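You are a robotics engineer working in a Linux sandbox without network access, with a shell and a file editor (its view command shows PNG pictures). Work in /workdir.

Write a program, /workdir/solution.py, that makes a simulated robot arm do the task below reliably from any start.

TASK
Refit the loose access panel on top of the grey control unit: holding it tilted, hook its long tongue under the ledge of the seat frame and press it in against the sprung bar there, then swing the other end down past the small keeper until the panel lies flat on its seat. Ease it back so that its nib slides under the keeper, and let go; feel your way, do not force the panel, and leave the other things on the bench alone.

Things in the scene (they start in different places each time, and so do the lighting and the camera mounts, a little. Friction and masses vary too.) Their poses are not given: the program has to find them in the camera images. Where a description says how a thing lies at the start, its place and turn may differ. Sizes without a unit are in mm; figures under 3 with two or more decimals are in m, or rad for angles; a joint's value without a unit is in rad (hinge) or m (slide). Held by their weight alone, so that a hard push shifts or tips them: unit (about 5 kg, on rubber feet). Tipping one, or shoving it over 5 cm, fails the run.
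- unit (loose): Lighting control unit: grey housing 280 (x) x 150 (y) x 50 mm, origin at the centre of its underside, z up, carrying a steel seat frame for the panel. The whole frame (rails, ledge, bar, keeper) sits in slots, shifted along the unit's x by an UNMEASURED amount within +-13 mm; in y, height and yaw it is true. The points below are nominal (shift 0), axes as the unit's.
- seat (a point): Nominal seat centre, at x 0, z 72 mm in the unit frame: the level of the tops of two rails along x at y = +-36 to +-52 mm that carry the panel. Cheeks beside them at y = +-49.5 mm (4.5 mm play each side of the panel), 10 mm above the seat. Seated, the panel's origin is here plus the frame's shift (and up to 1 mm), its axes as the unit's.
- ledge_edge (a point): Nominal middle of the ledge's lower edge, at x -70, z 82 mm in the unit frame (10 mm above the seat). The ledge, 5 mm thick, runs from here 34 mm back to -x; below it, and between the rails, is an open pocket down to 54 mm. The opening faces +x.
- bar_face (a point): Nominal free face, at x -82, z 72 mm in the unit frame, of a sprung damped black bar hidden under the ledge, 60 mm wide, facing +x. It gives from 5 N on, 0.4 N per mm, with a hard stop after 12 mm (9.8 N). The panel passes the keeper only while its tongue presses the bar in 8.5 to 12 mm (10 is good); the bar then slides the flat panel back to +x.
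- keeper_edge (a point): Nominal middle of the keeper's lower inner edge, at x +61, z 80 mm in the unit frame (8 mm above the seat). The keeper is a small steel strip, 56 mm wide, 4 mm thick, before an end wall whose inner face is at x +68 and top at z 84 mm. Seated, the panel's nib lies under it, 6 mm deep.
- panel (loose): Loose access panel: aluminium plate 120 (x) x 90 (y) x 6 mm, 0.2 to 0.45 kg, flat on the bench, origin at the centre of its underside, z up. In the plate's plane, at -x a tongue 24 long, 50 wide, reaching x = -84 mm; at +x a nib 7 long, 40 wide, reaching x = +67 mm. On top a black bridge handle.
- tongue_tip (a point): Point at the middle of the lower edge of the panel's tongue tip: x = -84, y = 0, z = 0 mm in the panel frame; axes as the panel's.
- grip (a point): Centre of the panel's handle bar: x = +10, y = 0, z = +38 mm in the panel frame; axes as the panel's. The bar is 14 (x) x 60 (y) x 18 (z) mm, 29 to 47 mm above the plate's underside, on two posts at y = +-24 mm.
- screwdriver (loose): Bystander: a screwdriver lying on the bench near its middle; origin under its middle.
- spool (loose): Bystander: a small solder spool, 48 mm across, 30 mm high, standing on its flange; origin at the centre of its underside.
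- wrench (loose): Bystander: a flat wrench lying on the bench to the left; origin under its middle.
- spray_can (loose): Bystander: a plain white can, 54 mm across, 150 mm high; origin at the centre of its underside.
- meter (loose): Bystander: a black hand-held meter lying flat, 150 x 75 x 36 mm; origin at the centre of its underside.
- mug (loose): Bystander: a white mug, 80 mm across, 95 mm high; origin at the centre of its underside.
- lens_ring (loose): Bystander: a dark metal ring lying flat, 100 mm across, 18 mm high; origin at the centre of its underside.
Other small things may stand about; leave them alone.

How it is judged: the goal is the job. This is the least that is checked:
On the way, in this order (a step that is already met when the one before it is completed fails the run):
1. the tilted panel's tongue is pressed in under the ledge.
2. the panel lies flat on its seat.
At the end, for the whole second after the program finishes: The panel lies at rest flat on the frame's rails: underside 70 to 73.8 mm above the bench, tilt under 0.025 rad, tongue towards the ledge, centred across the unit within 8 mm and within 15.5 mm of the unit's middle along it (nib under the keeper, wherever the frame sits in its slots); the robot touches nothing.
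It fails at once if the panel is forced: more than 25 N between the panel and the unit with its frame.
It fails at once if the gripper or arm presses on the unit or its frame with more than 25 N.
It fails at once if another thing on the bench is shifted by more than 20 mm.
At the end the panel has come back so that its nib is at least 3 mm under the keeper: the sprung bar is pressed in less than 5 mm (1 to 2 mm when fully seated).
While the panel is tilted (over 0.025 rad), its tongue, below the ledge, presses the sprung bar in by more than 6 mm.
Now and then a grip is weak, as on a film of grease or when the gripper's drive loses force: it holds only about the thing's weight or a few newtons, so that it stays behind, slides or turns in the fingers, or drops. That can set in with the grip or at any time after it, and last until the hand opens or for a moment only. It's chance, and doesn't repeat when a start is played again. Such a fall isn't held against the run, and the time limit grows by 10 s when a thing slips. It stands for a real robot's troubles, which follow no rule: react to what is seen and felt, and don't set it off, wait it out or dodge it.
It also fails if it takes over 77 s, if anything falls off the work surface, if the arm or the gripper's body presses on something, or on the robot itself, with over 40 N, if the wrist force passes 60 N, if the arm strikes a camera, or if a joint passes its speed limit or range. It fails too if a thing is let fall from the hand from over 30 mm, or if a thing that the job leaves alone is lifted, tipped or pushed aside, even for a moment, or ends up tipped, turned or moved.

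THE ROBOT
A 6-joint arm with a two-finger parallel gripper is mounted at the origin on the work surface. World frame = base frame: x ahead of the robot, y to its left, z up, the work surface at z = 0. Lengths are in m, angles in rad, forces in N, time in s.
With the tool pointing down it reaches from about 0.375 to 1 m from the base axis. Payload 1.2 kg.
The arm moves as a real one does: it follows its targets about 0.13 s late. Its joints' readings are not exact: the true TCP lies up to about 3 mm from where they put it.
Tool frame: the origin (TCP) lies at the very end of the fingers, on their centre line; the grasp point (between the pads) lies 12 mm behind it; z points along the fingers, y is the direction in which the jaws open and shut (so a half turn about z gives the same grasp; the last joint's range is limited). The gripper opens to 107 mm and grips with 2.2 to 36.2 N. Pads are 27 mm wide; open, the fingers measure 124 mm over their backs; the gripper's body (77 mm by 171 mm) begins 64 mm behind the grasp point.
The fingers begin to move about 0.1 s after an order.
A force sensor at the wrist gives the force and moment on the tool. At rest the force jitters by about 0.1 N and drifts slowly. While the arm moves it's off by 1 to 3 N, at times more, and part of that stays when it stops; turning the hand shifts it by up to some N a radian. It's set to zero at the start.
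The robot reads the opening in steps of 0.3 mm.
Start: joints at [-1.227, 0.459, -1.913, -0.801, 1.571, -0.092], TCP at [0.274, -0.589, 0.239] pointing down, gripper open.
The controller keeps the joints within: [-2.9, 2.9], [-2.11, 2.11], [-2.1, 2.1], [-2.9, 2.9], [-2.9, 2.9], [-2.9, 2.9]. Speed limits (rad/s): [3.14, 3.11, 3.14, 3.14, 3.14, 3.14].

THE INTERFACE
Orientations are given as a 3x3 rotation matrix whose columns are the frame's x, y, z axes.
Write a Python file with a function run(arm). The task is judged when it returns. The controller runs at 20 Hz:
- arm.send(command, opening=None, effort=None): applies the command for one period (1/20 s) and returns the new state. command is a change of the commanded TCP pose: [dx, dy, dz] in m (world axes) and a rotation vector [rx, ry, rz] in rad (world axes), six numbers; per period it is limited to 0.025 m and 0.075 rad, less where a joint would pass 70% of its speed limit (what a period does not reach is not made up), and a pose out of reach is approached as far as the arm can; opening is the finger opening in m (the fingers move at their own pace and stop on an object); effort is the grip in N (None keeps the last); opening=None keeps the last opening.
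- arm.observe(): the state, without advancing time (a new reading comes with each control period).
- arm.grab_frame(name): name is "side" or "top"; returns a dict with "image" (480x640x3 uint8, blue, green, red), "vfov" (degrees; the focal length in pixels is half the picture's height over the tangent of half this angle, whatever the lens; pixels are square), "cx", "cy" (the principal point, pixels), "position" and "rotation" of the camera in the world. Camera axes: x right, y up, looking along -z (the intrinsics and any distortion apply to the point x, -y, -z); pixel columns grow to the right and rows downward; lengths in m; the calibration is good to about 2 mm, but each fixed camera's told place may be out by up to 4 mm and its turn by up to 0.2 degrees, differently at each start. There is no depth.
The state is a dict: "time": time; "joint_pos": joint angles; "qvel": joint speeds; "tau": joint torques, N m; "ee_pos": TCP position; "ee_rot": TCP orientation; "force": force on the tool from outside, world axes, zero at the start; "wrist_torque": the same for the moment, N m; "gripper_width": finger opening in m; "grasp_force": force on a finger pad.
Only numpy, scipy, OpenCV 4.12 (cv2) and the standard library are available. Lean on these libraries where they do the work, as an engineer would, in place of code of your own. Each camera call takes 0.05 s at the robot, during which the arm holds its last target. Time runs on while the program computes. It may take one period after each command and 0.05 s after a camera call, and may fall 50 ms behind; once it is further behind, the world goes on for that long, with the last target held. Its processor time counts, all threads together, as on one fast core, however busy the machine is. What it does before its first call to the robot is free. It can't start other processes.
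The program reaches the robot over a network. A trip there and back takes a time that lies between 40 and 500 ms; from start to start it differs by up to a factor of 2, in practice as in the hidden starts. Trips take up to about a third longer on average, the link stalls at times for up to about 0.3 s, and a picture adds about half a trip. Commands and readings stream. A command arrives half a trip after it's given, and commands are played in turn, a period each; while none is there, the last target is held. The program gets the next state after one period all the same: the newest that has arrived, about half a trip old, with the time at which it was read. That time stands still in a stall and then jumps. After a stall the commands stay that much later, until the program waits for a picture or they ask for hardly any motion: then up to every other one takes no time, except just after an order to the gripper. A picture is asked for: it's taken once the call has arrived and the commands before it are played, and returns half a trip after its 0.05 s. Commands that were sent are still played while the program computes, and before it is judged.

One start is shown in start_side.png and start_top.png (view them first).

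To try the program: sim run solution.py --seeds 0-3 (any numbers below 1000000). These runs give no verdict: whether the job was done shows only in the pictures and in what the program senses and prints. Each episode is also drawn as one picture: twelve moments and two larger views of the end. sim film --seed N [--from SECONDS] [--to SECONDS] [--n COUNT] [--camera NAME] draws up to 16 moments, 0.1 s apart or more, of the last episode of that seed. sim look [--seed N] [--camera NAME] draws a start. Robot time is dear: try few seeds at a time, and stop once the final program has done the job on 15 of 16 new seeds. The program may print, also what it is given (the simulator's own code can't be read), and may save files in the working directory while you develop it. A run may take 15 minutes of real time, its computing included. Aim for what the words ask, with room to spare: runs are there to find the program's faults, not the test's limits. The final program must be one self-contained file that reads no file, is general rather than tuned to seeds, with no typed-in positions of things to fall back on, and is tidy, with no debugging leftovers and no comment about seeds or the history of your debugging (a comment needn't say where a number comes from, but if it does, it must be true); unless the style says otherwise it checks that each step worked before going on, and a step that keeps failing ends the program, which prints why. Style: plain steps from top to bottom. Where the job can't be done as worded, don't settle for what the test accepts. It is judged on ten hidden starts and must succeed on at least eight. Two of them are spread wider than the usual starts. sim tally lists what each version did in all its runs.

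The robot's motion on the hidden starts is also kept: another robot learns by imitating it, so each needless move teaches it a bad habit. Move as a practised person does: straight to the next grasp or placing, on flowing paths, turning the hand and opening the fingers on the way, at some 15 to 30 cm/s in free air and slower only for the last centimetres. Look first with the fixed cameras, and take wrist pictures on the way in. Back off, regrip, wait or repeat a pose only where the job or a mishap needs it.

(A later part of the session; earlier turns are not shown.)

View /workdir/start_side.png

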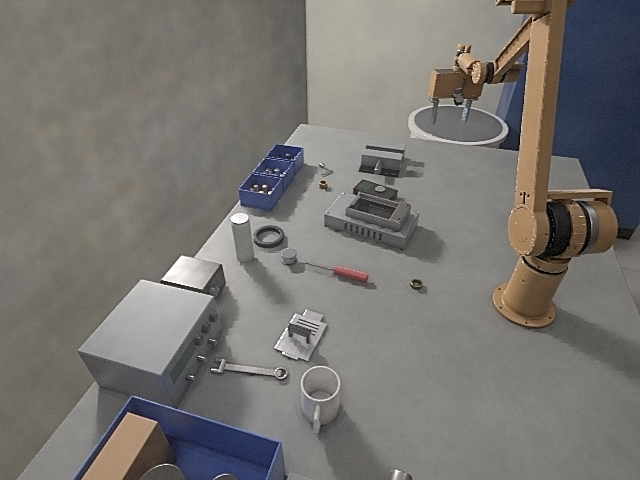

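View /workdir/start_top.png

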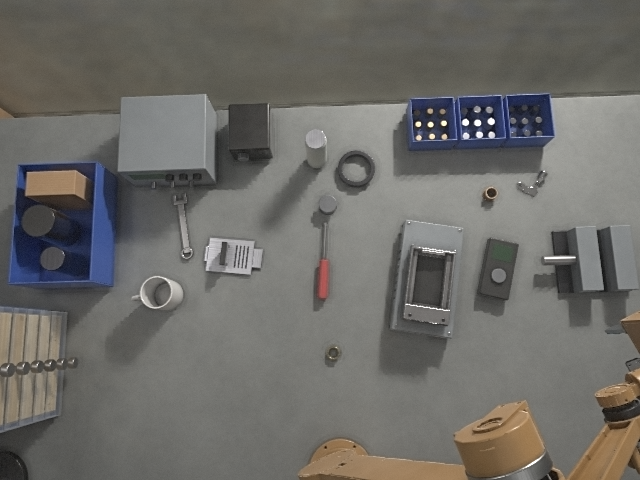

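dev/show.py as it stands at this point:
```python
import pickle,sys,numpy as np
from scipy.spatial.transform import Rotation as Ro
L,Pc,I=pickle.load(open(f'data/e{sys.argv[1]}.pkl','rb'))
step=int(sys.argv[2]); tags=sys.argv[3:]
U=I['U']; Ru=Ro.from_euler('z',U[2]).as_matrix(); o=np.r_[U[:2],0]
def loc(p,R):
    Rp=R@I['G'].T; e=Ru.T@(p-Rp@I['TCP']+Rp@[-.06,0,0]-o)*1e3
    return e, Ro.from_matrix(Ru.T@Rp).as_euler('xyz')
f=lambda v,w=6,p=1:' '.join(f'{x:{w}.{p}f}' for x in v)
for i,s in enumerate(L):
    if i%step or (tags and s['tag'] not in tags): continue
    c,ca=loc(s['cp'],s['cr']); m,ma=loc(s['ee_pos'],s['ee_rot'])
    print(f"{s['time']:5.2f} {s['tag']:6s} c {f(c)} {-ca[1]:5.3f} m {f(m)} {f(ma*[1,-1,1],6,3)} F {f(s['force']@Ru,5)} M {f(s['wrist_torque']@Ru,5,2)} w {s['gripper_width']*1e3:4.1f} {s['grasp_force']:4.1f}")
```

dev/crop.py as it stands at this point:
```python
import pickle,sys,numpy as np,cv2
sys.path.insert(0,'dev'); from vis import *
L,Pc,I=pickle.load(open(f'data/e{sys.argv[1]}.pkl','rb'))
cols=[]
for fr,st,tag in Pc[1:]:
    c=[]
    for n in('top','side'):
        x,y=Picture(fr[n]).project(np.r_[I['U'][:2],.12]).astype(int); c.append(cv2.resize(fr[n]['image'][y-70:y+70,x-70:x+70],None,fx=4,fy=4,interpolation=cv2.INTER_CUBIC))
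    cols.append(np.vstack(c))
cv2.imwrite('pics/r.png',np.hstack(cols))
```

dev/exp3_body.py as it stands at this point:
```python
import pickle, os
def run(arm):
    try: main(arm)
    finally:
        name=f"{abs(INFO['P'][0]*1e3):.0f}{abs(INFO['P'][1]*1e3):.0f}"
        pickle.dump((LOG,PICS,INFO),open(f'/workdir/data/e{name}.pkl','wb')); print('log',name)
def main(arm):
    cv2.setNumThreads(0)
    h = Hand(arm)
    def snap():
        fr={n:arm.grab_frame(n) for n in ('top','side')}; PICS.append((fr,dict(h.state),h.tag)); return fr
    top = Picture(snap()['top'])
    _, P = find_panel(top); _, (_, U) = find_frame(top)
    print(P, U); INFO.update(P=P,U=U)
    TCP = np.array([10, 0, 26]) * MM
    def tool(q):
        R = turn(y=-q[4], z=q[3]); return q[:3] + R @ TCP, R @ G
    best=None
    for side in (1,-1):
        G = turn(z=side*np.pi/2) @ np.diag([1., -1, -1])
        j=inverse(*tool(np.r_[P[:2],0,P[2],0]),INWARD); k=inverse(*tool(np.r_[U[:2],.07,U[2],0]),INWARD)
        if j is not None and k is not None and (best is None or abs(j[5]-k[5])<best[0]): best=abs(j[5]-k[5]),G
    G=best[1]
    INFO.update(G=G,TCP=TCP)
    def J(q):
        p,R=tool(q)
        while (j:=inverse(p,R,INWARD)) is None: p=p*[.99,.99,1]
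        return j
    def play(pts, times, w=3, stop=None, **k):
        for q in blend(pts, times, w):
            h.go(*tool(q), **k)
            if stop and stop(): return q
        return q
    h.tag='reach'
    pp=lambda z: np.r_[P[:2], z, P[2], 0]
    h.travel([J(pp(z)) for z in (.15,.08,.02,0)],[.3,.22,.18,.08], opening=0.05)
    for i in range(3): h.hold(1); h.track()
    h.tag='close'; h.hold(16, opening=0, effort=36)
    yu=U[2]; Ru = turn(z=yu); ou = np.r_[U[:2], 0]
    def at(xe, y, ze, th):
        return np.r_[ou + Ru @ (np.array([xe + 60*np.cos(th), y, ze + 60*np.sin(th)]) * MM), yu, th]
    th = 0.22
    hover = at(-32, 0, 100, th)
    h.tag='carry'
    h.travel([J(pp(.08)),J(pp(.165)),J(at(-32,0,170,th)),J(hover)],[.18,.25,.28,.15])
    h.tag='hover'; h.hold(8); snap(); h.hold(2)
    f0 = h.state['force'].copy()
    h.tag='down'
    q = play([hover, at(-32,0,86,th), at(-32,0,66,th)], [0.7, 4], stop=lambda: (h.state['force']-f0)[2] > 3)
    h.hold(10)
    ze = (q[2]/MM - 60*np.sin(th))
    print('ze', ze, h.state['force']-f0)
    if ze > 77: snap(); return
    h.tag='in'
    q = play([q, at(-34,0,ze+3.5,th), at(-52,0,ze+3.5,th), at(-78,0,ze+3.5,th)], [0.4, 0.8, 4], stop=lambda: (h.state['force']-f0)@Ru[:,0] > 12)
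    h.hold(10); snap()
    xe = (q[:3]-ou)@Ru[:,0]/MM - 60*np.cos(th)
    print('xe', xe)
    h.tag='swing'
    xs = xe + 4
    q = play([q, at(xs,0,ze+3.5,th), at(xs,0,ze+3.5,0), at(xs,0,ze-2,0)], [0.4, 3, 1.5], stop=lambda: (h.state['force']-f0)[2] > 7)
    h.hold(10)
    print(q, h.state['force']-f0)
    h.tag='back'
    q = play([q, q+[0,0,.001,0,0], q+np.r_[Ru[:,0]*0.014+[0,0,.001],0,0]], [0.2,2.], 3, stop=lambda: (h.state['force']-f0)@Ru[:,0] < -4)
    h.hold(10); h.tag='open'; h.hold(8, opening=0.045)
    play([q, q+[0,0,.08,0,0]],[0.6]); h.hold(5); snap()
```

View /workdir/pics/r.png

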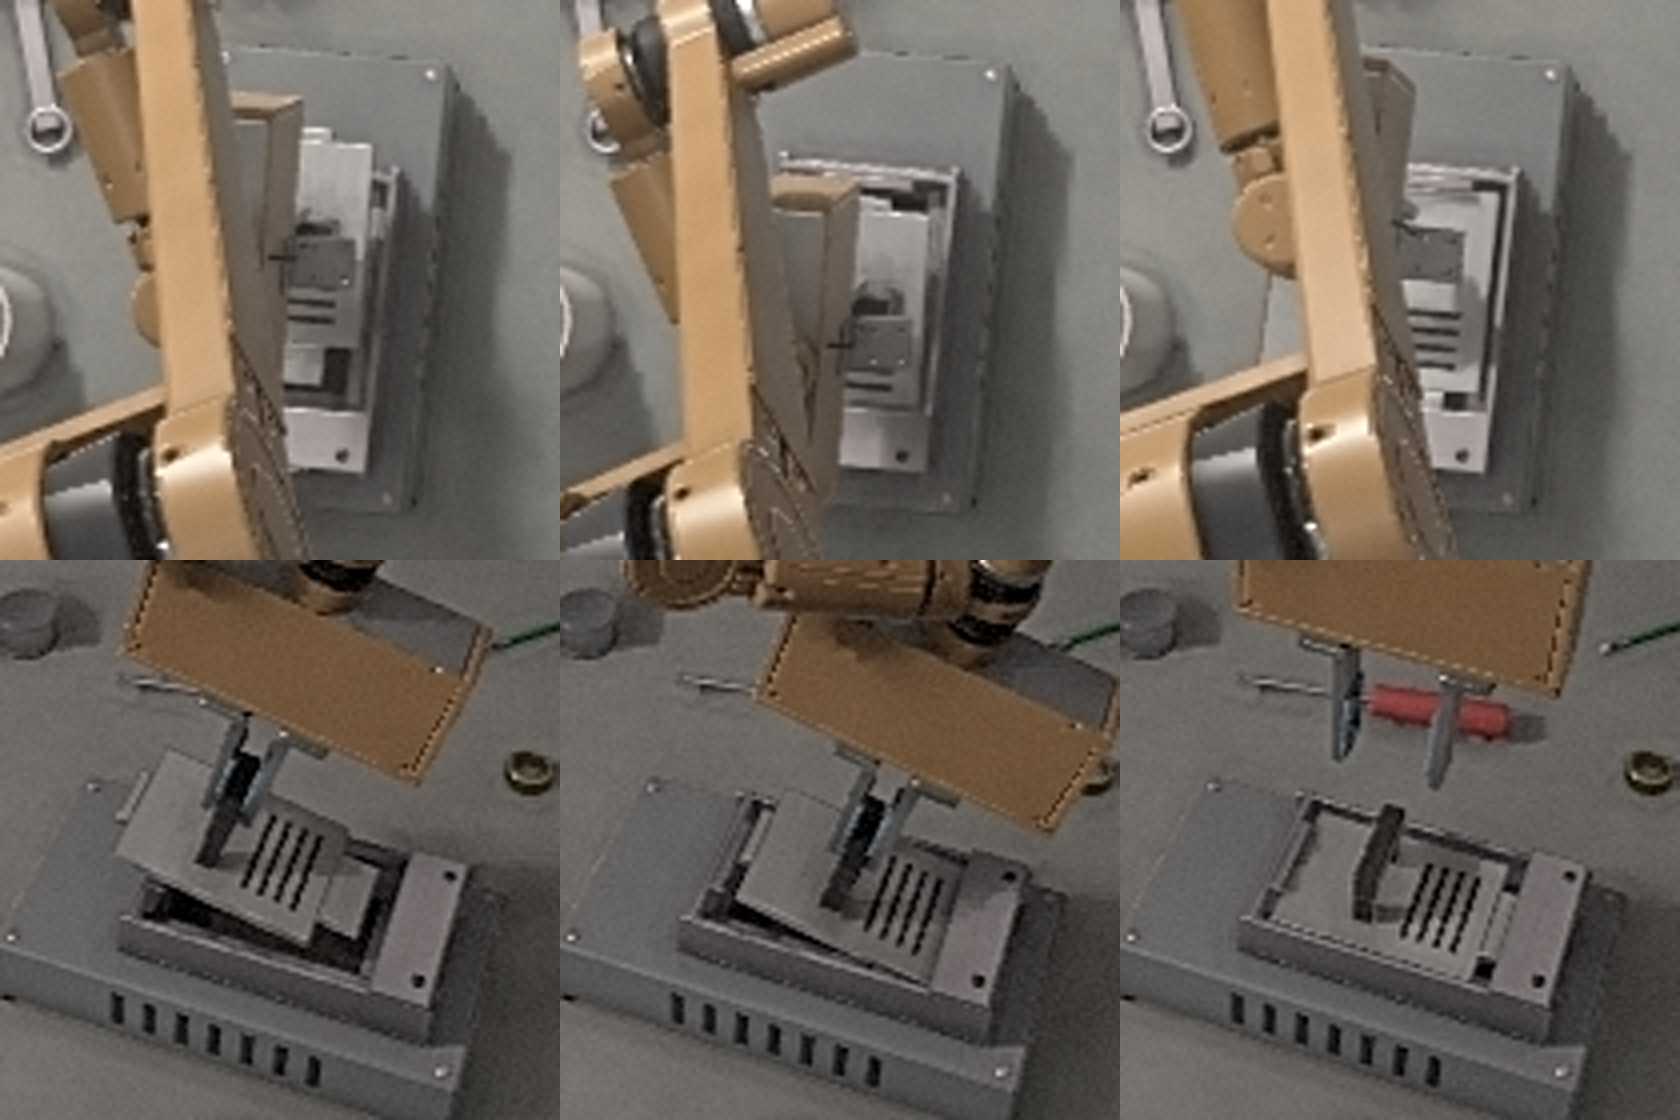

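```bash
cd /workdir; python3 - <<'E'
import pickle,numpy as np
np.set_printoptions(precision=1,suppress=True,linewidth=150)
L,Pc,I=pickle.load(open('data/e535117.pkl','rb'))
for s in L[20:185:3]: print(round(s['time'],2),s['tag'],round(s['joint_pos'][4],2),s['lost']*1e3,s['lr']*1e3)
print(s['cp']*1e3-s['ee_pos']*1e3)
for s in L[98:125]: print(round(s['time'],2),s['tag'],(s['ee_pos']-s['cp'])*1e3,s['lost']*1e3,s['force'],s['gripper_width'])
E
python3 - <<'E'
s=open('/workdir/dev/exp3_body.py').read()
a=s.index("    h.tag='down'")
s=s[:a]+'''    h.tag='cheek'
    q = play([hover, at(-32,8,92,th), at(-32,8,80,th)], [0.7, 2]); h.hold(10); snap()
    q = play([q, at(-32,8,90,th), at(-32,-8,90,th), at(-32,-8,80,th)], [0.5,.6, 2]); h.hold(10)
    h.tag='down'
    q = play([q, at(-32,-8,90,th), at(-32,0,90,th), at(-32,0,78,th), at(-32,0,67,th)], [0.5,.6,.6, 3], stop=lambda: (h.state['force']-f0)[2] > 20); h.hold(10)
    q = play([q, at(-32,0,76,th)],[.5]); h.hold(5)
    h.tag='open'; h.hold(10, opening=0.045)
    q = play([q, q+[0,0,.1,0,0]],[.6]); j=J(q); k=j.copy(); k[0]-=.65; h.travel([k],[.3]); h.hold(4); snap()
'''
s=s.replace("h.hold(16, opening=0, effort=36)","h.hold(8); [(h.hold(1),h.track()) for _ in range(14)]; h.hold(16, opening=0, effort=36)")
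open('/workdir/dev/exp4_body.py','w').write(s)
E
cat dev/vis.py dev/mot.py dev/exp4_body.py > dev/exp4.py; sim run dev/exp4.py --seeds 2
```

```text
1.61 reach 1.22 [-1.  -0.4  1.1] [-2.4  0.3  2.2]
1.76 reach 1.07 [-0.7 -0.2  1. ] [-2.4  0.   1.4]
1.9 reach 0.94 [-0.5 -0.2  1. ] [-2.6  0.2  0.9]
2.06 reach 0.78 [-0.4 -0.3  1. ] [-2.6  0.6  0.6]
2.2 reach 0.65 [-0.3 -0.3  1. ] [-2.5  0.9  0.4]
2.36 reach 0.49 [-0.2 -0.4  1. ] [-2.2  1.3  0.3]
2.5 reach 0.36 [-0.1 -0.4  1. ] [-1.9  1.6  0.2]
2.66 reach 0.2 [-0.  -0.5  1. ] [-1.6  1.8  0.3]
2.81 reach 0.06 [ 0.  -0.6  0.9] [-1.   1.9  0.1]
2.96 reach -0.07 [ 0.1 -0.3  1.2] [-1.4  1.8  1. ]
3.11 reach -0.21 [ 0.1 -0.2  0.5] [0.5 1.9 1. ]
3.26 reach -0.35 [-0.   0.4 -0.2] [3.9 2.4 1.3]
3.41 reach -0.5 [-0.4  1.3 -0.6] [7.7 2.6 2.3]
3.56 reach -0.64 [-0.9  2.1 -0.8] [11.1  2.3  3.2]
3.71 reach -0.79 [-1.6  2.8 -0.8] [14.6  1.3  4.3]
3.86 reach -0.93 [-2.4  3.3 -0.6] [17.6  0.2  5.5]
4.01 reach -1.08 [-3.2  3.7 -0.3] [20.3 -1.4  6.7]
4.15 reach -1.22 [-3.8  3.9  0.2] [22.4 -3.1  7.9]
4.31 reach -1.37 [-4.4  3.9  0.7] [24.1 -4.8  9. ]
4.46 reach -1.48 [-4.6  4.   0.6] [25.1 -6.6  9.8]
4.61 reach -1.54 [-4.5  3.8 -1.1] [24.2 -8.6  9.6]
4.76 reach -1.55 [-4.2  1.2 -2.9] [ 18.  -14.5   8.4]
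4.9 reach -1.56 [-4.6 -0.  -3. ] [ 16.6 -17.5   8.4]
5.06 reach -1.56 [-4.9 -0.  -3. ] [ 17.8 -17.9   8.7]
5.21 reach -1.57 [-5.1 -0.2 -3. ] [ 18.2 -17.9   9.2]
5.36 reach -1.57 [-5.1 -0.4 -3. ] [ 17.7 -18.3   9.2]
5.51 close -1.57 [-5.1 -0.5 -3. ] [ 17.4 -18.6   9.1]
5.66 close -1.57 [-5.1 -0.5 -3. ] [ 17.4 -18.6   9.1]
5.81 close -1.57 [-5.1 -0.5 -3. ] [ 17.4 -18.6   9.1]
5.95 close -1.57 [-5.1 -0.5 -3. ] [ 17.4 -18.6   9.1]
6.11 close -1.57 [-5.1 -0.5 -3. ] [ 17.4 -18.6   9.1]
6.26 carry -1.57 [-5.1 -0.5 -3. ] [ 17.4 -18.6   9.1]
6.41 carry -1.57 [-5.  -0.2 -0.8] [ 17.7 -18.3   8.9]
6.55 carry -1.57 [-5.1 -0.1 -0.4] [ 17.6 -18.4   8.6]
6.71 carry -1.57 [-5.2 -0.1 -0.4] [ 17.8 -18.6   8.5]
6.86 carry -1.57 [-5.4  0.1 -0.4] [ 19.  -19.    8.3]
7.01 carry -1.57 [-5.2 -0.  -0.4] [ 18.2 -19.1   8.2]
7.16 carry -1.57 [-5.  -0.2 -0.4] [ 17.1 -19.1   8.3]
7.3 carry -1.57 [-4.9 -0.4 -0.4] [ 16.3 -19.2   8.5]
7.45 carry -1.57 [-4.8 -0.7 -0.3] [ 15.3 -19.    9.3]
7.61 carry -1.56 [-4.6 -0.9  0. ] [ 14.  -18.9   9.9]
7.76 carry -1.55 [-4.6 -1.   0.7] [ 14.6 -18.7  10. ]
7.91 carry -1.54 [-4.7 -1.   1.2] [ 15.6 -18.6   9.8]
8.05 carry -1.53 [-4.7 -1.   1.5] [ 16.6 -18.5   9.5]
8.2 carry -1.52 [-4.7 -1.   1.6] [ 17.2 -18.5   9.3]
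8.36 carry -1.51 [-4.6 -1.   1.7] [ 17.5 -18.5   9.2]
8.51 carry -1.5 [-4.6 -1.   1.7] [ 17.7 -18.6   9.2]
8.66 carry -1.49 [-4.5 -0.9  1.7] [ 17.7 -18.5   9.1]
8.81 carry -1.48 [-4.4 -0.9  1.8] [ 17.5 -18.1   8.8]
8.96 carry -1.48 [-4.4 -0.6  2. ] [ 16.2 -17.5   8.4]
9.1 carry -1.48 [-4.5 -0.6  2. ] [ 16.1 -17.9   8.7]
9.26 carry -1.48 [-4.8 -0.7  2. ] [ 17.3 -19.    8.9]
9.41 hover -1.48 [-4.8 -0.7  2. ] [ 17.7 -19.3   9. ]
9.55 hover -1.48 [-4.8 -0.7  2. ] [ 17.7 -19.3   9. ]
10.03 hover -1.48 [-4.8 -0.7  2. ] [ 17.7 -19.3   9. ]
[ 0.1 -0.2  1. ]
5.51 close [-0.1 -0.4  5.4] [-5.1 -0.5 -3. ] [-7.2 -6.3  0.4] 0.050042
5.56 close [-0.1 -0.3  4.8] [-5.1 -0.5 -3. ] [-7.1 -6.7  0.3] 0.050042
5.61 close [-0.1 -0.1  4.6] [-5.1 -0.5 -3. ] [-7.3 -6.2  0.3] 0.050042
5.66 close [-0.1 -0.   4.5] [-5.1 -0.5 -3. ] [-6.8 -6.5  0.2] 0.050042
5.7 close [-0.1  0.   4.4] [-5.1 -0.5 -3. ] [-7.2 -6.   0.1] 0.048470000000000006
5.75 close [-0.1  0.1  4.4] [-5.1 -0.5 -3. ] [-7.1 -6.1  0.1] 0.041396
5.81 close [-0.   0.1  4.3] [-5.1 -0.5 -3. ] [-7.2 -6.4  0.1] 0.030654000000000004
5.86 close [-0.   0.1  4.3] [-5.1 -0.5 -3. ] [-7.  -6.1  0. ] 0.020436000000000003
5.91 close [0.1 0.1 4.2] [-5.1 -0.5 -3. ] [-7.9 -6.2  0.5] 0.013886
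5.95 close [0.1 0.1 4.2] [-5.1 -0.5 -3. ] [-7.  -6.   1.2] 0.013886
6.01 close [0.1 0.1 4.3] [-5.1 -0.5 -3. ] [-7.  -6.3  1.4] 0.013886
6.06 close [0.1 0.1 4.2] [-5.1 -0.5 -3. ] [-7.1 -6.1  1.6] 0.013886
6.11 close [0.1 0.1 4.2] [-5.1 -0.5 -3. ] [-7.4 -6.1  2.6] 0.013886
6.14 close [0.1 0.1 4.3] [-5.1 -0.5 -3. ] [-7.2 -6.1  2.4] 0.013886
6.21 close [0.1 0.1 4.3] [-5.1 -0.5 -3. ] [-7.2 -6.1  2.8] 0.013886
6.26 carry [0.1 0.1 4.2] [-5.1 -0.5 -3. ] [-7.3 -6.1  3. ] 0.013886
6.31 carry [0.1 0.1 4. ] [-5.  -0.3 -2.2] [-7.3 -6.3  3. ] 0.013886
6.35 carry [0.  0.1 3.2] [-5.  -0.2 -1.5] [-7.  -6.2  3.2] 0.013886
6.41 carry [-0.   0.1  1.7] [-5.  -0.2 -0.8] [-7.3 -5.9  4.7] 0.013886
6.46 carry [-0.2  0.2 -0.7] [-5.  -0.2 -0.4] [-7.  -6.5  6.1] 0.013886
6.51 carry [-0.3  0.2 -4.5] [-5.1 -0.1 -0.4] [-7.3 -6.   5.6] 0.013886
6.55 carry [-0.5  0.3 -9.7] [-5.1 -0.1 -0.4] [-7.2 -6.3  4. ] 0.013886
6.61 carry [ -0.7   0.3 -16.1] [-5.1 -0.1 -0.4] [-7.  -6.2 -2.6] 0.013886
6.66 carry [ -1.    0.4 -22. ] [-5.1 -0.1 -0.4] [-7.5 -6.  -3.2] 0.013886
6.71 carry [ -1.3   0.5 -26.6] [-5.2 -0.1 -0.4] [-7.3 -5.7 -2.9] 0.013886
6.76 carry [ -1.1   0.4 -30.2] [-5.3  0.  -0.4] [-6.9 -5.9 -3.4] 0.013886
6.8 carry [ -0.8   0.3 -34. ] [-5.4  0.  -0.4] [-6.7 -5.9 -2.1] 0.013886
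seed 2: ran (31.41 s, 0.33 s of it while the program computed)
  peaks (forces smoothed over 0.04 s; joint_speed as a share of its limit): {'wrist_N': 14.43, 'joint_speed': 0.42}
  printed:
    [ 0.51921688 -0.17414134 -2.24153863] [ 0.52495636  0.26986685 -0.24612156  0.0006637 ]
    [3.56 0.32 0.33 0.25]
    [0.44 0.34 1.64 0.47]
    [1.33]
    log 519174
seed 2 drawn, picture: /workdir/pics/film_12_2.png
1 run
```

```bash
cd /workdir; python3 dev/show.py 519174 3 close | sed 's/  */ /g';  python3 dev/show.py 519174 3 hover cheek down | sed 's/  */ /g'; python3 dev/crop.py 519174;  python3 - <<'E'
import pickle,numpy as np
np.set_printoptions(precision=1,suppress=True,linewidth=150)
L,Pc,I=pickle.load(open('data/e519174.pkl','rb'))
for s in L[60:145:4]: print(round(s['time'],2),s['tag'],round(s['joint_pos'][4],2),s['lost']*1e3,s['lr']*1e3)
E
```

View /workdir/pics/r.png

```text
 6.08 close c 127.3 -377.4 0.0 -0.000 m 127.4 -377.1 2.3 0.001 -0.001 -1.995 F -4.3 -0.3 -0.3 M 0.02 -0.02 0.05 w 50.0 0.0
 6.24 close c 127.3 -377.4 0.0 -0.000 m 127.4 -377.2 1.6 0.001 -0.000 -1.995 F -4.1 -0.1 -0.0 M 0.02 -0.01 0.05 w 50.0 0.0
 6.37 close c 127.3 -377.4 0.0 -0.000 m 127.4 -377.2 1.5 0.001 -0.000 -1.995 F -4.0 -0.0 0.1 M 0.02 -0.01 0.05 w 50.0 0.0
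 6.51 close c 127.3 -377.4 0.0 -0.000 m 127.3 -377.2 1.3 0.000 -0.000 -1.995 F -4.2 -0.2 0.1 M 0.01 -0.01 0.05 w 50.0 0.0
 6.68 close c 127.3 -377.4 0.0 -0.000 m 127.3 -377.2 1.2 0.000 -0.000 -1.995 F -4.3 -0.1 -0.2 M 0.01 -0.02 0.05 w 50.0 0.0
 6.84 close c 127.3 -377.4 0.0 -0.000 m 127.4 -377.2 1.1 0.000 -0.000 -1.995 F -4.1 -0.0 -0.0 M 0.01 -0.01 0.06 w 50.0 0.0
 6.99 close c 127.3 -377.4 0.0 -0.000 m 127.4 -377.2 1.1 0.000 -0.000 -1.995 F -4.2 -0.2 0.2 M 0.01 -0.01 0.05 w 50.0 0.0
 7.14 close c 127.3 -377.4 0.0 -0.000 m 127.4 -377.2 1.0 0.000 -0.000 -1.995 F -3.8 0.0 0.2 M 0.02 -0.01 0.05 w 50.0 0.0
 7.29 close c 127.3 -377.4 0.0 -0.000 m 127.3 -377.2 0.6 0.000 -0.000 -1.995 F -4.4 -0.3 0.2 M 0.01 -0.02 0.05 w 48.5 0.0
 7.44 close c 127.3 -377.4 0.0 -0.000 m 127.3 -377.2 0.4 0.000 -0.000 -1.995 F -4.3 -0.1 0.1 M 0.01 -0.02 0.06 w 22.3 0.0
 7.58 close c 127.3 -377.4 0.0 -0.000 m 127.4 -377.2 0.4 0.000 -0.000 -1.995 F -4.3 0.3 0.7 M 0.02 -0.01 0.06 w 13.9 36.0
 7.73 close c 127.3 -377.4 0.0 -0.000 m 127.4 -377.2 0.4 0.000 -0.000 -1.995 F -4.3 0.2 0.8 M 0.03 -0.02 0.06 w 13.9 36.0
11.32 hover c -32.0 0.0 100.2 0.220 m -31.5 -0.6 108.3 -0.004 0.218 0.003 F -1.4 -1.7 -3.3 M 0.02 0.29 0.03 w 13.9 36.0
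11.49 hover c -32.0 0.0 100.2 0.220 m -31.9 -0.8 99.6 -0.004 0.218 0.003 F -1.0 -1.6 -3.5 M 0.02 0.27 0.03 w 13.9 36.0
11.62 hover c -32.0 0.0 100.2 0.220 m -32.0 -0.2 98.7 -0.002 0.220 0.003 F -0.6 -1.1 -3.2 M 0.02 0.26 0.03 w 13.9 36.0
12.27 cheek c -32.0 0.1 99.9 0.220 m -32.2 0.1 98.5 -0.001 0.220 0.003 F -0.6 -1.4 -2.7 M 0.03 0.27 0.03 w 13.9 36.0
12.42 cheek c -32.0 1.1 98.9 0.220 m -32.2 0.1 98.5 -0.001 0.220 0.003 F -0.6 -1.3 -2.9 M 0.02 0.27 0.02 w 13.9 36.0
12.56 cheek c -32.0 2.9 97.1 0.220 m -32.4 0.3 98.3 -0.001 0.220 0.003 F -0.8 -1.5 -2.7 M 0.01 0.26 0.02 w 13.9 36.0
12.72 cheek c -32.0 4.6 95.4 0.220 m -32.5 1.7 96.8 -0.001 0.219 0.003 F -0.7 -1.5 -2.6 M 0.02 0.27 0.02 w 13.9 36.0
12.86 cheek c -32.0 6.3 93.7 0.220 m -32.5 3.4 94.9 -0.001 0.219 0.003 F -1.0 -1.3 -2.8 M 0.02 0.28 0.03 w 13.9 36.0
13.01 cheek c -32.0 7.7 92.1 0.220 m -32.4 5.1 93.2 -0.002 0.219 0.003 F -0.9 -1.2 -3.1 M 0.02 0.27 0.02 w 13.9 36.0
13.17 cheek c -32.0 8.0 91.1 0.220 m -32.3 6.9 91.5 -0.001 0.220 0.003 F -0.9 -1.4 -2.6 M 0.02 0.27 0.03 w 13.9 36.0
13.32 cheek c -32.0 8.0 90.2 0.220 m -32.3 8.0 89.9 -0.002 0.220 0.003 F -0.9 -1.3 -2.9 M 0.03 0.27 0.02 w 13.9 36.0
13.47 cheek c -32.0 8.0 89.3 0.220 m -32.2 8.1 89.1 -0.001 0.220 0.003 F -1.2 -1.5 -2.9 M 0.02 0.27 0.03 w 13.9 36.0
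13.62 cheek c -32.0 8.0 88.4 0.220 m -32.0 8.3 88.3 -0.001 0.220 0.003 F -0.9 -1.5 -2.8 M 0.02 0.27 0.03 w 13.9 36.0
13.76 cheek c -32.0 8.0 87.5 0.220 m -32.0 8.3 87.5 -0.001 0.220 0.003 F -0.7 -1.5 -3.1 M 0.02 0.26 0.02 w 13.9 36.0
13.91 cheek c -32.0 8.0 86.6 0.220 m -32.1 8.2 86.5 -0.001 0.220 0.003 F -0.8 -1.3 -3.0 M 0.01 0.27 0.03 w 13.9 36.0
14.07 cheek c -32.0 8.0 85.7 0.220 m -32.2 8.2 85.5 -0.001 0.220 0.003 F -0.7 -1.3 -3.0 M 0.02 0.27 0.02 w 13.9 36.0
14.22 cheek c -32.0 8.0 84.8 0.220 m -32.2 8.1 84.6 -0.001 0.220 0.003 F -0.8 -1.2 -3.1 M 0.02 0.27 0.02 w 13.9 36.0
14.38 cheek c -32.0 8.0 83.9 0.220 m -32.3 8.1 83.7 -0.001 0.220 0.003 F -0.7 -1.4 -3.0 M 0.02 0.26 0.02 w 13.9 36.0
14.52 cheek c -32.0 8.0 83.0 0.220 m -32.2 8.1 82.8 -0.001 0.220 0.003 F -0.9 -1.3 -3.2 M 0.01 0.27 0.02 w 13.9 36.0
14.67 cheek c -32.0 8.0 82.1 0.220 m -32.3 8.1 81.9 -0.002 0.220 0.003 F -0.6 -1.0 -2.5 M -0.04 0.27 0.03 w 13.9 36.0
14.82 cheek c -32.0 8.0 81.2 0.220 m -32.3 8.0 81.0 -0.002 0.220 0.003 F -1.0 -2.1 -3.0 M -0.13 0.27 0.04 w 13.9 36.0
14.96 cheek c -32.0 8.0 80.3 0.220 m -32.3 8.0 80.2 -0.002 0.220 0.003 F -1.1 -2.3 -2.8 M -0.20 0.27 0.04 w 13.9 36.0
15.12 cheek c -32.0 8.0 80.0 0.220 m -32.3 8.0 79.2 -0.002 0.220 0.003 F -1.2 -2.3 -2.6 M -0.24 0.27 0.05 w 13.9 36.0
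15.27 cheek c -32.0 8.0 80.0 0.220 m -32.3 8.0 78.5 -0.002 0.220 0.003 F -1.1 -2.7 -2.8 M -0.28 0.27 0.04 w 13.9 36.0
15.43 cheek c -32.0 8.0 80.0 0.220 m -32.3 8.0 78.3 -0.002 0.220 0.003 F -1.0 -2.5 -2.7 M -0.30 0.29 0.04 w 13.9 36.0
15.57 cheek c -32.0 8.0 80.0 0.220 m -32.3 8.0 78.3 -0.002 0.220 0.003 F -1.3 -2.6 -2.7 M -0.33 0.28 0.05 w 13.9 36.0
16.19 cheek c -32.0 8.0 80.4 0.220 m -32.3 8.0 78.3 -0.002 0.220 0.003 F -0.9 -3.1 -2.4 M -0.46 0.24 0.05 w 13.9 36.0
16.34 cheek c -32.0 8.0 83.0 0.220 m -32.3 8.0 78.3 -0.002 0.220 0.003 F -1.0 -3.6 -2.5 M -0.47 0.23 0.05 w 13.9 36.0
16.49 cheek c -32.0 8.0 86.0 0.220 m -32.6 8.0 78.6 -0.002 0.219 0.003 F -0.8 -2.8 -3.3 M -0.32 0.26 0.04 w 13.9 36.0
16.64 cheek c -32.0 7.9 88.9 0.220 m -32.6 8.1 81.7 -0.001 0.219 0.003 F -0.9 -2.3 -3.2 M -0.18 0.27 0.04 w 13.9 36.0
16.79 cheek c -32.0 5.3 90.0 0.220 m -32.3 8.5 85.3 -0.000 0.220 0.003 F -0.9 -1.7 -3.1 M 0.01 0.26 0.03 w 13.9 36.0
16.95 cheek c -32.0 1.3 90.0 0.220 m -32.2 8.2 87.8 0.000 0.220 0.003 F -0.8 -1.4 -2.9 M 0.04 0.26 0.03 w 13.9 36.0
17.07 cheek c -32.0 -2.7 90.0 0.220 m -32.3 7.3 88.4 -0.000 0.220 0.004 F -0.6 -1.1 -3.0 M 0.05 0.25 0.03 w 13.9 36.0
17.19 cheek c -32.0 -6.5 90.0 0.220 m -32.6 4.8 88.2 -0.002 0.219 0.004 F -1.2 -1.5 -3.1 M 0.03 0.27 0.03 w 13.9 36.0
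17.38 cheek c -32.0 -8.0 89.5 0.220 m -32.3 -0.2 88.4 -0.002 0.220 0.003 F -1.2 -0.8 -2.8 M 0.02 0.26 0.03 w 13.9 36.0
17.54 cheek c -32.0 -8.0 88.7 0.220 m -32.2 -4.6 88.4 -0.002 0.220 0.003 F -0.8 -1.1 -2.9 M 0.01 0.27 0.02 w 13.9 36.0
17.69 cheek c -32.0 -8.0 88.0 0.220 m -32.2 -7.4 88.2 -0.001 0.220 0.003 F -0.9 -1.6 -2.8 M 0.01 0.26 0.02 w 13.9 36.0
17.85 cheek c -32.0 -8.0 87.2 0.220 m -32.1 -7.8 87.7 -0.001 0.220 0.003 F -0.9 -1.4 -2.9 M 0.01 0.27 0.02 w 13.9 36.0
18.00 cheek c -32.0 -8.0 86.5 0.220 m -32.0 -7.7 87.3 -0.001 0.221 0.003 F -0.9 -1.3 -2.8 M 0.03 0.26 0.02 w 13.9 36.0
18.15 cheek c -32.0 -8.0 85.7 0.220 m -32.1 -7.8 86.2 -0.001 0.220 0.003 F -0.9 -1.3 -3.1 M 0.02 0.27 0.02 w 13.9 36.0
18.29 cheek c -32.0 -8.0 85.0 0.220 m -32.2 -7.9 85.2 -0.001 0.220 0.003 F -0.9 -1.1 -2.6 M 0.02 0.28 0.02 w 13.9 36.0
18.45 cheek c -32.0 -8.0 84.2 0.220 m -32.2 -7.9 84.4 -0.001 0.220 0.003 F -0.9 -1.0 -2.7 M 0.02 0.27 0.02 w 13.9 36.0
18.59 cheek c -32.0 -8.0 83.5 0.220 m -32.3 -7.9 83.6 -0.001 0.220 0.003 F -1.0 -1.1 -2.9 M 0.02 0.26 0.02 w 13.9 36.0
18.75 cheek c -32.0 -8.0 82.7 0.220 m -32.3 -7.9 82.8 -0.001 0.220 0.003 F -0.9 -1.3 -3.0 M 0.02 0.26 0.02 w 13.9 36.0
18.88 cheek c -32.0 -8.0 82.0 0.220 m -32.3 -7.9 82.2 -0.001 0.220 0.003 F -1.0 -1.1 -2.8 M 0.02 0.27 0.02 w 13.9 36.0
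18.97 cheek c -32.0 -8.0 81.2 0.220 m -32.3 -7.9 81.9 -0.002 0.220 0.003 F -0.8 -0.7 -1.3 M -0.02 0.24 0.03 w 13.9 36.0
19.19 cheek c -32.0 -8.0 80.5 0.220 m -32.2 -7.9 81.4 -0.001 0.220 0.003 F -0.2 -0.5 2.7 M -0.10 0.18 0.05 w 13.9 36.0
19.35 cheek c -32.0 -8.0 80.0 0.220 m -32.2 -7.9 80.8 -0.002 0.220 0.003 F 0.2 -0.4 6.2 M -0.18 0.16 0.05 w 13.9 36.1
19.48 cheek c -32.0 -8.0 80.0 0.220 m -32.1 -7.9 80.4 -0.002 0.220 0.003 F 0.5 0.3 7.7 M -0.18 0.09 0.07 w 13.9 36.1
19.64 cheek c -32.0 -8.0 80.0 0.220 m -32.0 -7.9 79.9 -0.002 0.220 0.003 F 0.4 0.0 8.0 M -0.22 0.13 0.06 w 13.9 36.2
19.79 cheek c -32.0 -8.0 80.0 0.220 m -32.1 -7.9 79.8 -0.002 0.220 0.003 F 0.4 0.1 8.7 M -0.23 0.13 0.07 w 13.9 36.2
19.95 down c -32.0 -8.0 80.1 0.220 m -32.1 -7.9 79.8 -0.002 0.220 0.003 F 0.6 -0.1 8.6 M -0.24 0.13 0.07 w 13.9 36.2
20.10 down c -32.0 -8.0 82.0 0.220 m -32.1 -7.9 79.8 -0.002 0.220 0.003 F 0.5 -0.1 8.5 M -0.24 0.13 0.07 w 13.9 36.2
20.25 down c -32.0 -8.0 85.0 0.220 m -32.0 -7.9 79.8 -0.002 0.220 0.003 F 0.5 -0.0 8.8 M -0.24 0.12 0.07 w 13.9 36.2
20.39 down c -32.0 -8.0 88.0 0.220 m -32.5 -8.2 80.5 -0.003 0.219 0.003 F -0.7 -0.3 4.1 M -0.12 0.31 0.03 w 13.9 36.0
20.55 down c -32.0 -7.3 89.9 0.220 m -32.7 -8.2 82.1 -0.002 0.219 0.003 F -0.8 -1.4 -3.5 M 0.03 0.26 0.03 w 13.9 36.0
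20.69 down c -32.0 -5.3 90.0 0.220 m -32.5 -8.1 85.4 -0.002 0.219 0.003 F -0.7 -1.0 -3.4 M 0.02 0.27 0.03 w 13.9 36.0
20.84 down c -32.0 -3.3 90.0 0.220 m -32.1 -7.0 87.8 -0.001 0.220 0.002 F -1.0 -1.7 -3.2 M 0.00 0.26 0.03 w 13.9 36.0
20.99 down c -32.0 -1.3 90.0 0.220 m -31.9 -4.8 88.9 -0.000 0.221 0.003 F -1.0 -1.4 -3.1 M 0.02 0.27 0.02 w 13.9 36.0
21.14 down c -32.0 -0.1 88.9 0.220 m -32.1 -2.8 88.6 -0.001 0.220 0.003 F -1.0 -1.2 -3.2 M 0.02 0.27 0.02 w 13.9 36.0
21.29 down c -32.0 0.0 86.0 0.220 m -32.2 -0.9 88.2 -0.001 0.220 0.003 F -0.9 -1.1 -2.9 M 0.03 0.26 0.03 w 13.9 36.0
21.45 down c -32.0 0.0 83.0 0.220 m -32.5 -0.1 86.7 -0.002 0.219 0.003 F -1.3 -1.6 -2.8 M 0.01 0.28 0.02 w 13.9 36.0
21.59 down c -32.0 0.0 80.0 0.220 m -32.0 0.3 83.9 -0.001 0.220 0.003 F -1.0 -1.7 -2.8 M 0.02 0.26 0.02 w 13.9 36.0
21.73 down c -32.0 0.0 77.9 0.220 m -32.2 0.2 81.0 -0.001 0.220 0.003 F -1.0 -1.3 -2.6 M 0.02 0.27 0.03 w 13.9 36.0
21.88 down c -32.0 0.0 77.3 0.220 m -32.2 0.2 78.2 -0.001 0.220 0.003 F -0.3 -1.9 -2.6 M 0.02 0.27 0.02 w 13.9 36.0
22.04 down c -32.0 0.0 76.7 0.220 m -32.3 0.1 76.1 -0.002 0.220 0.003 F -0.8 -1.6 -3.3 M 0.02 0.27 0.03 w 13.9 36.0
22.20 down c -32.0 0.0 76.2 0.220 m -32.2 0.1 75.5 -0.001 0.220 0.003 F -1.0 -1.4 -2.8 M 0.01 0.27 0.02 w 13.9 36.0
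22.33 down c -32.0 0.0 75.6 0.220 m -32.2 0.1 75.0 -0.001 0.220 0.003 F -0.7 -1.4 -2.8 M 0.02 0.26 0.02 w 13.9 36.0
22.50 down c -32.0 0.0 75.1 0.220 m -32.3 0.1 74.3 -0.001 0.220 0.003 F -1.1 -1.8 -3.0 M 0.02 0.27 0.02 w 13.9 36.0
22.65 down c -32.0 0.0 74.5 0.220 m -32.3 0.1 73.8 -0.001 0.220 0.003 F -1.0 -1.7 -3.0 M 0.02 0.27 0.03 w 13.9 36.0
22.79 down c -32.0 0.0 74.0 0.220 m -32.3 0.1 73.2 -0.001 0.220 0.003 F -1.1 -1.9 -2.7 M 0.03 0.27 0.03 w 13.9 36.0
22.93 down c -32.0 0.0 73.4 0.220 m -32.3 0.1 72.8 -0.001 0.220 0.003 F -0.9 -1.5 -3.0 M 0.02 0.27 0.02 w 13.9 36.0
23.08 down c -32.0 0.0 72.9 0.220 m -32.3 0.1 72.2 -0.002 0.220 0.003 F -0.8 -1.4 -2.2 M 0.04 0.26 0.03 w 13.9 36.0
23.24 down c -32.0 0.0 72.3 0.220 m -32.2 0.1 72.0 -0.001 0.220 0.003 F -0.9 -1.8 -0.1 M 0.04 0.25 0.01 w 13.9 36.0
23.38 down c -32.0 0.0 71.8 0.220 m -32.2 0.2 71.7 -0.001 0.220 0.003 F -0.4 -1.7 2.4 M 0.05 0.22 0.03 w 13.9 36.0
23.53 down c -32.0 0.0 71.2 0.220 m -32.1 0.2 71.4 -0.001 0.220 0.003 F 0.5 -2.0 5.6 M 0.04 0.10 0.03 w 13.9 36.0
23.68 down c -32.0 0.0 70.7 0.220 m -32.0 0.2 71.2 -0.001 0.220 0.003 F 0.6 -1.5 7.9 M 0.10 0.09 0.03 w 13.9 36.1
23.83 down c -32.0 0.0 70.1 0.220 m -31.9 0.2 71.0 -0.001 0.221 0.003 F 1.1 -1.8 9.6 M 0.06 -0.01 0.03 w 13.9 36.2
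24.00 down c -32.0 0.0 69.6 0.220 m -31.9 0.2 70.7 -0.001 0.221 0.003 F 1.0 -1.6 11.0 M 0.09 0.02 0.04 w 13.9 36.2
24.14 down c -32.0 0.0 69.0 0.220 m -31.8 0.2 70.5 -0.001 0.221 0.003 F 1.5 -1.4 12.6 M 0.09 -0.01 0.04 w 13.9 36.3
24.30 down c -32.0 0.0 68.5 0.220 m -31.7 0.3 70.2 -0.001 0.221 0.003 F 1.1 -2.0 12.1 M -0.04 0.05 0.04 w 13.9 36.4
24.44 down c -32.0 0.0 67.9 0.220 m -31.7 0.2 69.8 -0.002 0.221 0.003 F 1.8 -1.6 14.1 M 0.07 -0.02 0.04 w 13.9 36.6
24.59 down c -32.0 0.0 67.4 0.220 m -31.7 0.2 69.3 -0.002 0.221 0.003 F 1.8 -1.7 13.9 M 0.01 0.02 0.04 w 14.1 36.7
24.75 down c -32.0 0.0 67.0 0.220 m -31.7 0.3 68.7 -0.002 0.221 0.003 F 1.7 -1.7 14.6 M 0.04 -0.03 0.05 w 14.1 36.9
24.88 down c -32.0 0.0 67.0 0.220 m -31.7 0.3 68.2 -0.001 0.221 0.003 F 1.7 -1.3 14.3 M 0.07 -0.00 0.05 w 14.1 37.0
25.04 down c -32.0 0.0 67.0 0.220 m -31.7 0.3 68.1 -0.001 0.221 0.003 F 1.9 -1.3 14.8 M 0.05 -0.01 0.05 w 14.1 37.1
25.20 down c -32.0 0.0 67.0 0.220 m -31.7 0.3 68.1 -0.001 0.221 0.003 F 1.7 -1.6 14.6 M 0.04 -0.01 0.04 w 14.1 37.1
25.34 down c -32.0 0.0 67.1 0.220 m -31.7 0.3 68.1 -0.001 0.221 0.003 F 2.0 -1.8 14.7 M 0.04 -0.01 0.06 w 14.1 37.1
25.49 down c -32.0 0.0 68.8 0.220 m -31.7 0.3 68.1 -0.001 0.221 0.003 F 1.9 -1.8 14.6 M 0.04 -0.01 0.05 w 14.1 37.1
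25.65 down c -32.0 0.0 71.5 0.220 m -31.7 0.3 68.1 -0.001 0.221 0.003 F 1.7 -1.6 14.6 M 0.04 -0.01 0.04 w 14.1 37.1
25.80 down c -32.0 -0.0 74.2 0.220 m -32.2 0.2 68.8 -0.002 0.219 0.003 F 0.0 -0.8 10.7 M 0.19 0.33 0.05 w 14.1 36.6
25.95 down c -32.0 -0.0 75.9 0.220 m -32.8 0.1 70.0 -0.002 0.218 0.003 F -1.8 -1.0 3.4 M 0.12 0.63 0.02 w 13.9 36.0
26.07 down c -32.0 -0.0 76.0 0.220 m -32.7 -0.0 71.1 -0.002 0.219 0.003 F -0.9 -1.6 -1.7 M 0.08 0.31 0.02 w 13.9 35.8
26.23 down c -32.0 -0.0 76.0 0.220 m -32.7 -0.1 72.7 -0.002 0.219 0.003 F -1.2 -1.5 -2.8 M 0.02 0.26 0.02 w 13.9 35.8
3.82 reach -0.61 [ 0.2 -0.2  0.6] [-0.9  1.8 -0.2]
4.04 reach -0.81 [ 0.2 -0.2  0.6] [-0.7  1.8 -0. ]
4.24 reach -0.98 [ 0.2 -0.2  0.6] [-0.6  1.8  0.1]
4.43 reach -1.15 [ 0.1 -0.1  0.6] [-0.5  1.7  0.2]
4.64 reach -1.34 [ 0.1 -0.1  0.6] [-0.4  1.7  0.2]
4.73 reach -1.41 [ 0.2 -0.1  0.4] [-0.3  1.4  0.1]
5.04 reach -1.54 [ 0.2 -0.2 -0.4] [ 0.9  0.6 -0.3]
5.24 reach -1.57 [ 0.4 -0.5 -0.5] [ 0.3 -0.6  0.4]
5.44 reach -1.57 [ 0.2 -0.8 -0.5] [ 1.  -0.1  0.8]
5.63 reach -1.57 [-0.1 -0.5 -0.5] [1.  2.1 0.8]
5.83 reach -1.57 [-0.2 -0.4 -0.5] [0.9 2.2 0.8]
6.04 close -1.57 [-0.1 -0.3 -0.5] [0.7 2.  0.7]
6.24 close -1.57 [-0.1 -0.3 -0.5] [0.7 2.  0.7]
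6.44 close -1.57 [-0.1 -0.3 -0.5] [0.7 1.8 0.7]
6.62 close -1.57 [-0.1 -0.3 -0.5] [0.8 1.7 0.6]
6.84 close -1.57 [-0.1 -0.3 -0.5] [0.8 1.7 0.6]
7.03 close -1.57 [-0.  -0.3  0.2] [0.7 1.7 0.5]
7.24 close -1.57 [-0.  -0.3  0.3] [0.7 1.7 0.5]
7.44 close -1.57 [-0.  -0.3  0.3] [0.7 1.7 0.5]
7.64 close -1.57 [-0.  -0.3  0.3] [0.7 1.7 0.5]
7.83 close -1.57 [-0.  -0.3  0.3] [0.7 1.7 0.5]
8.02 carry -1.57 [ 0.  -0.2  0.3] [0.5 1.6 0.4]
```

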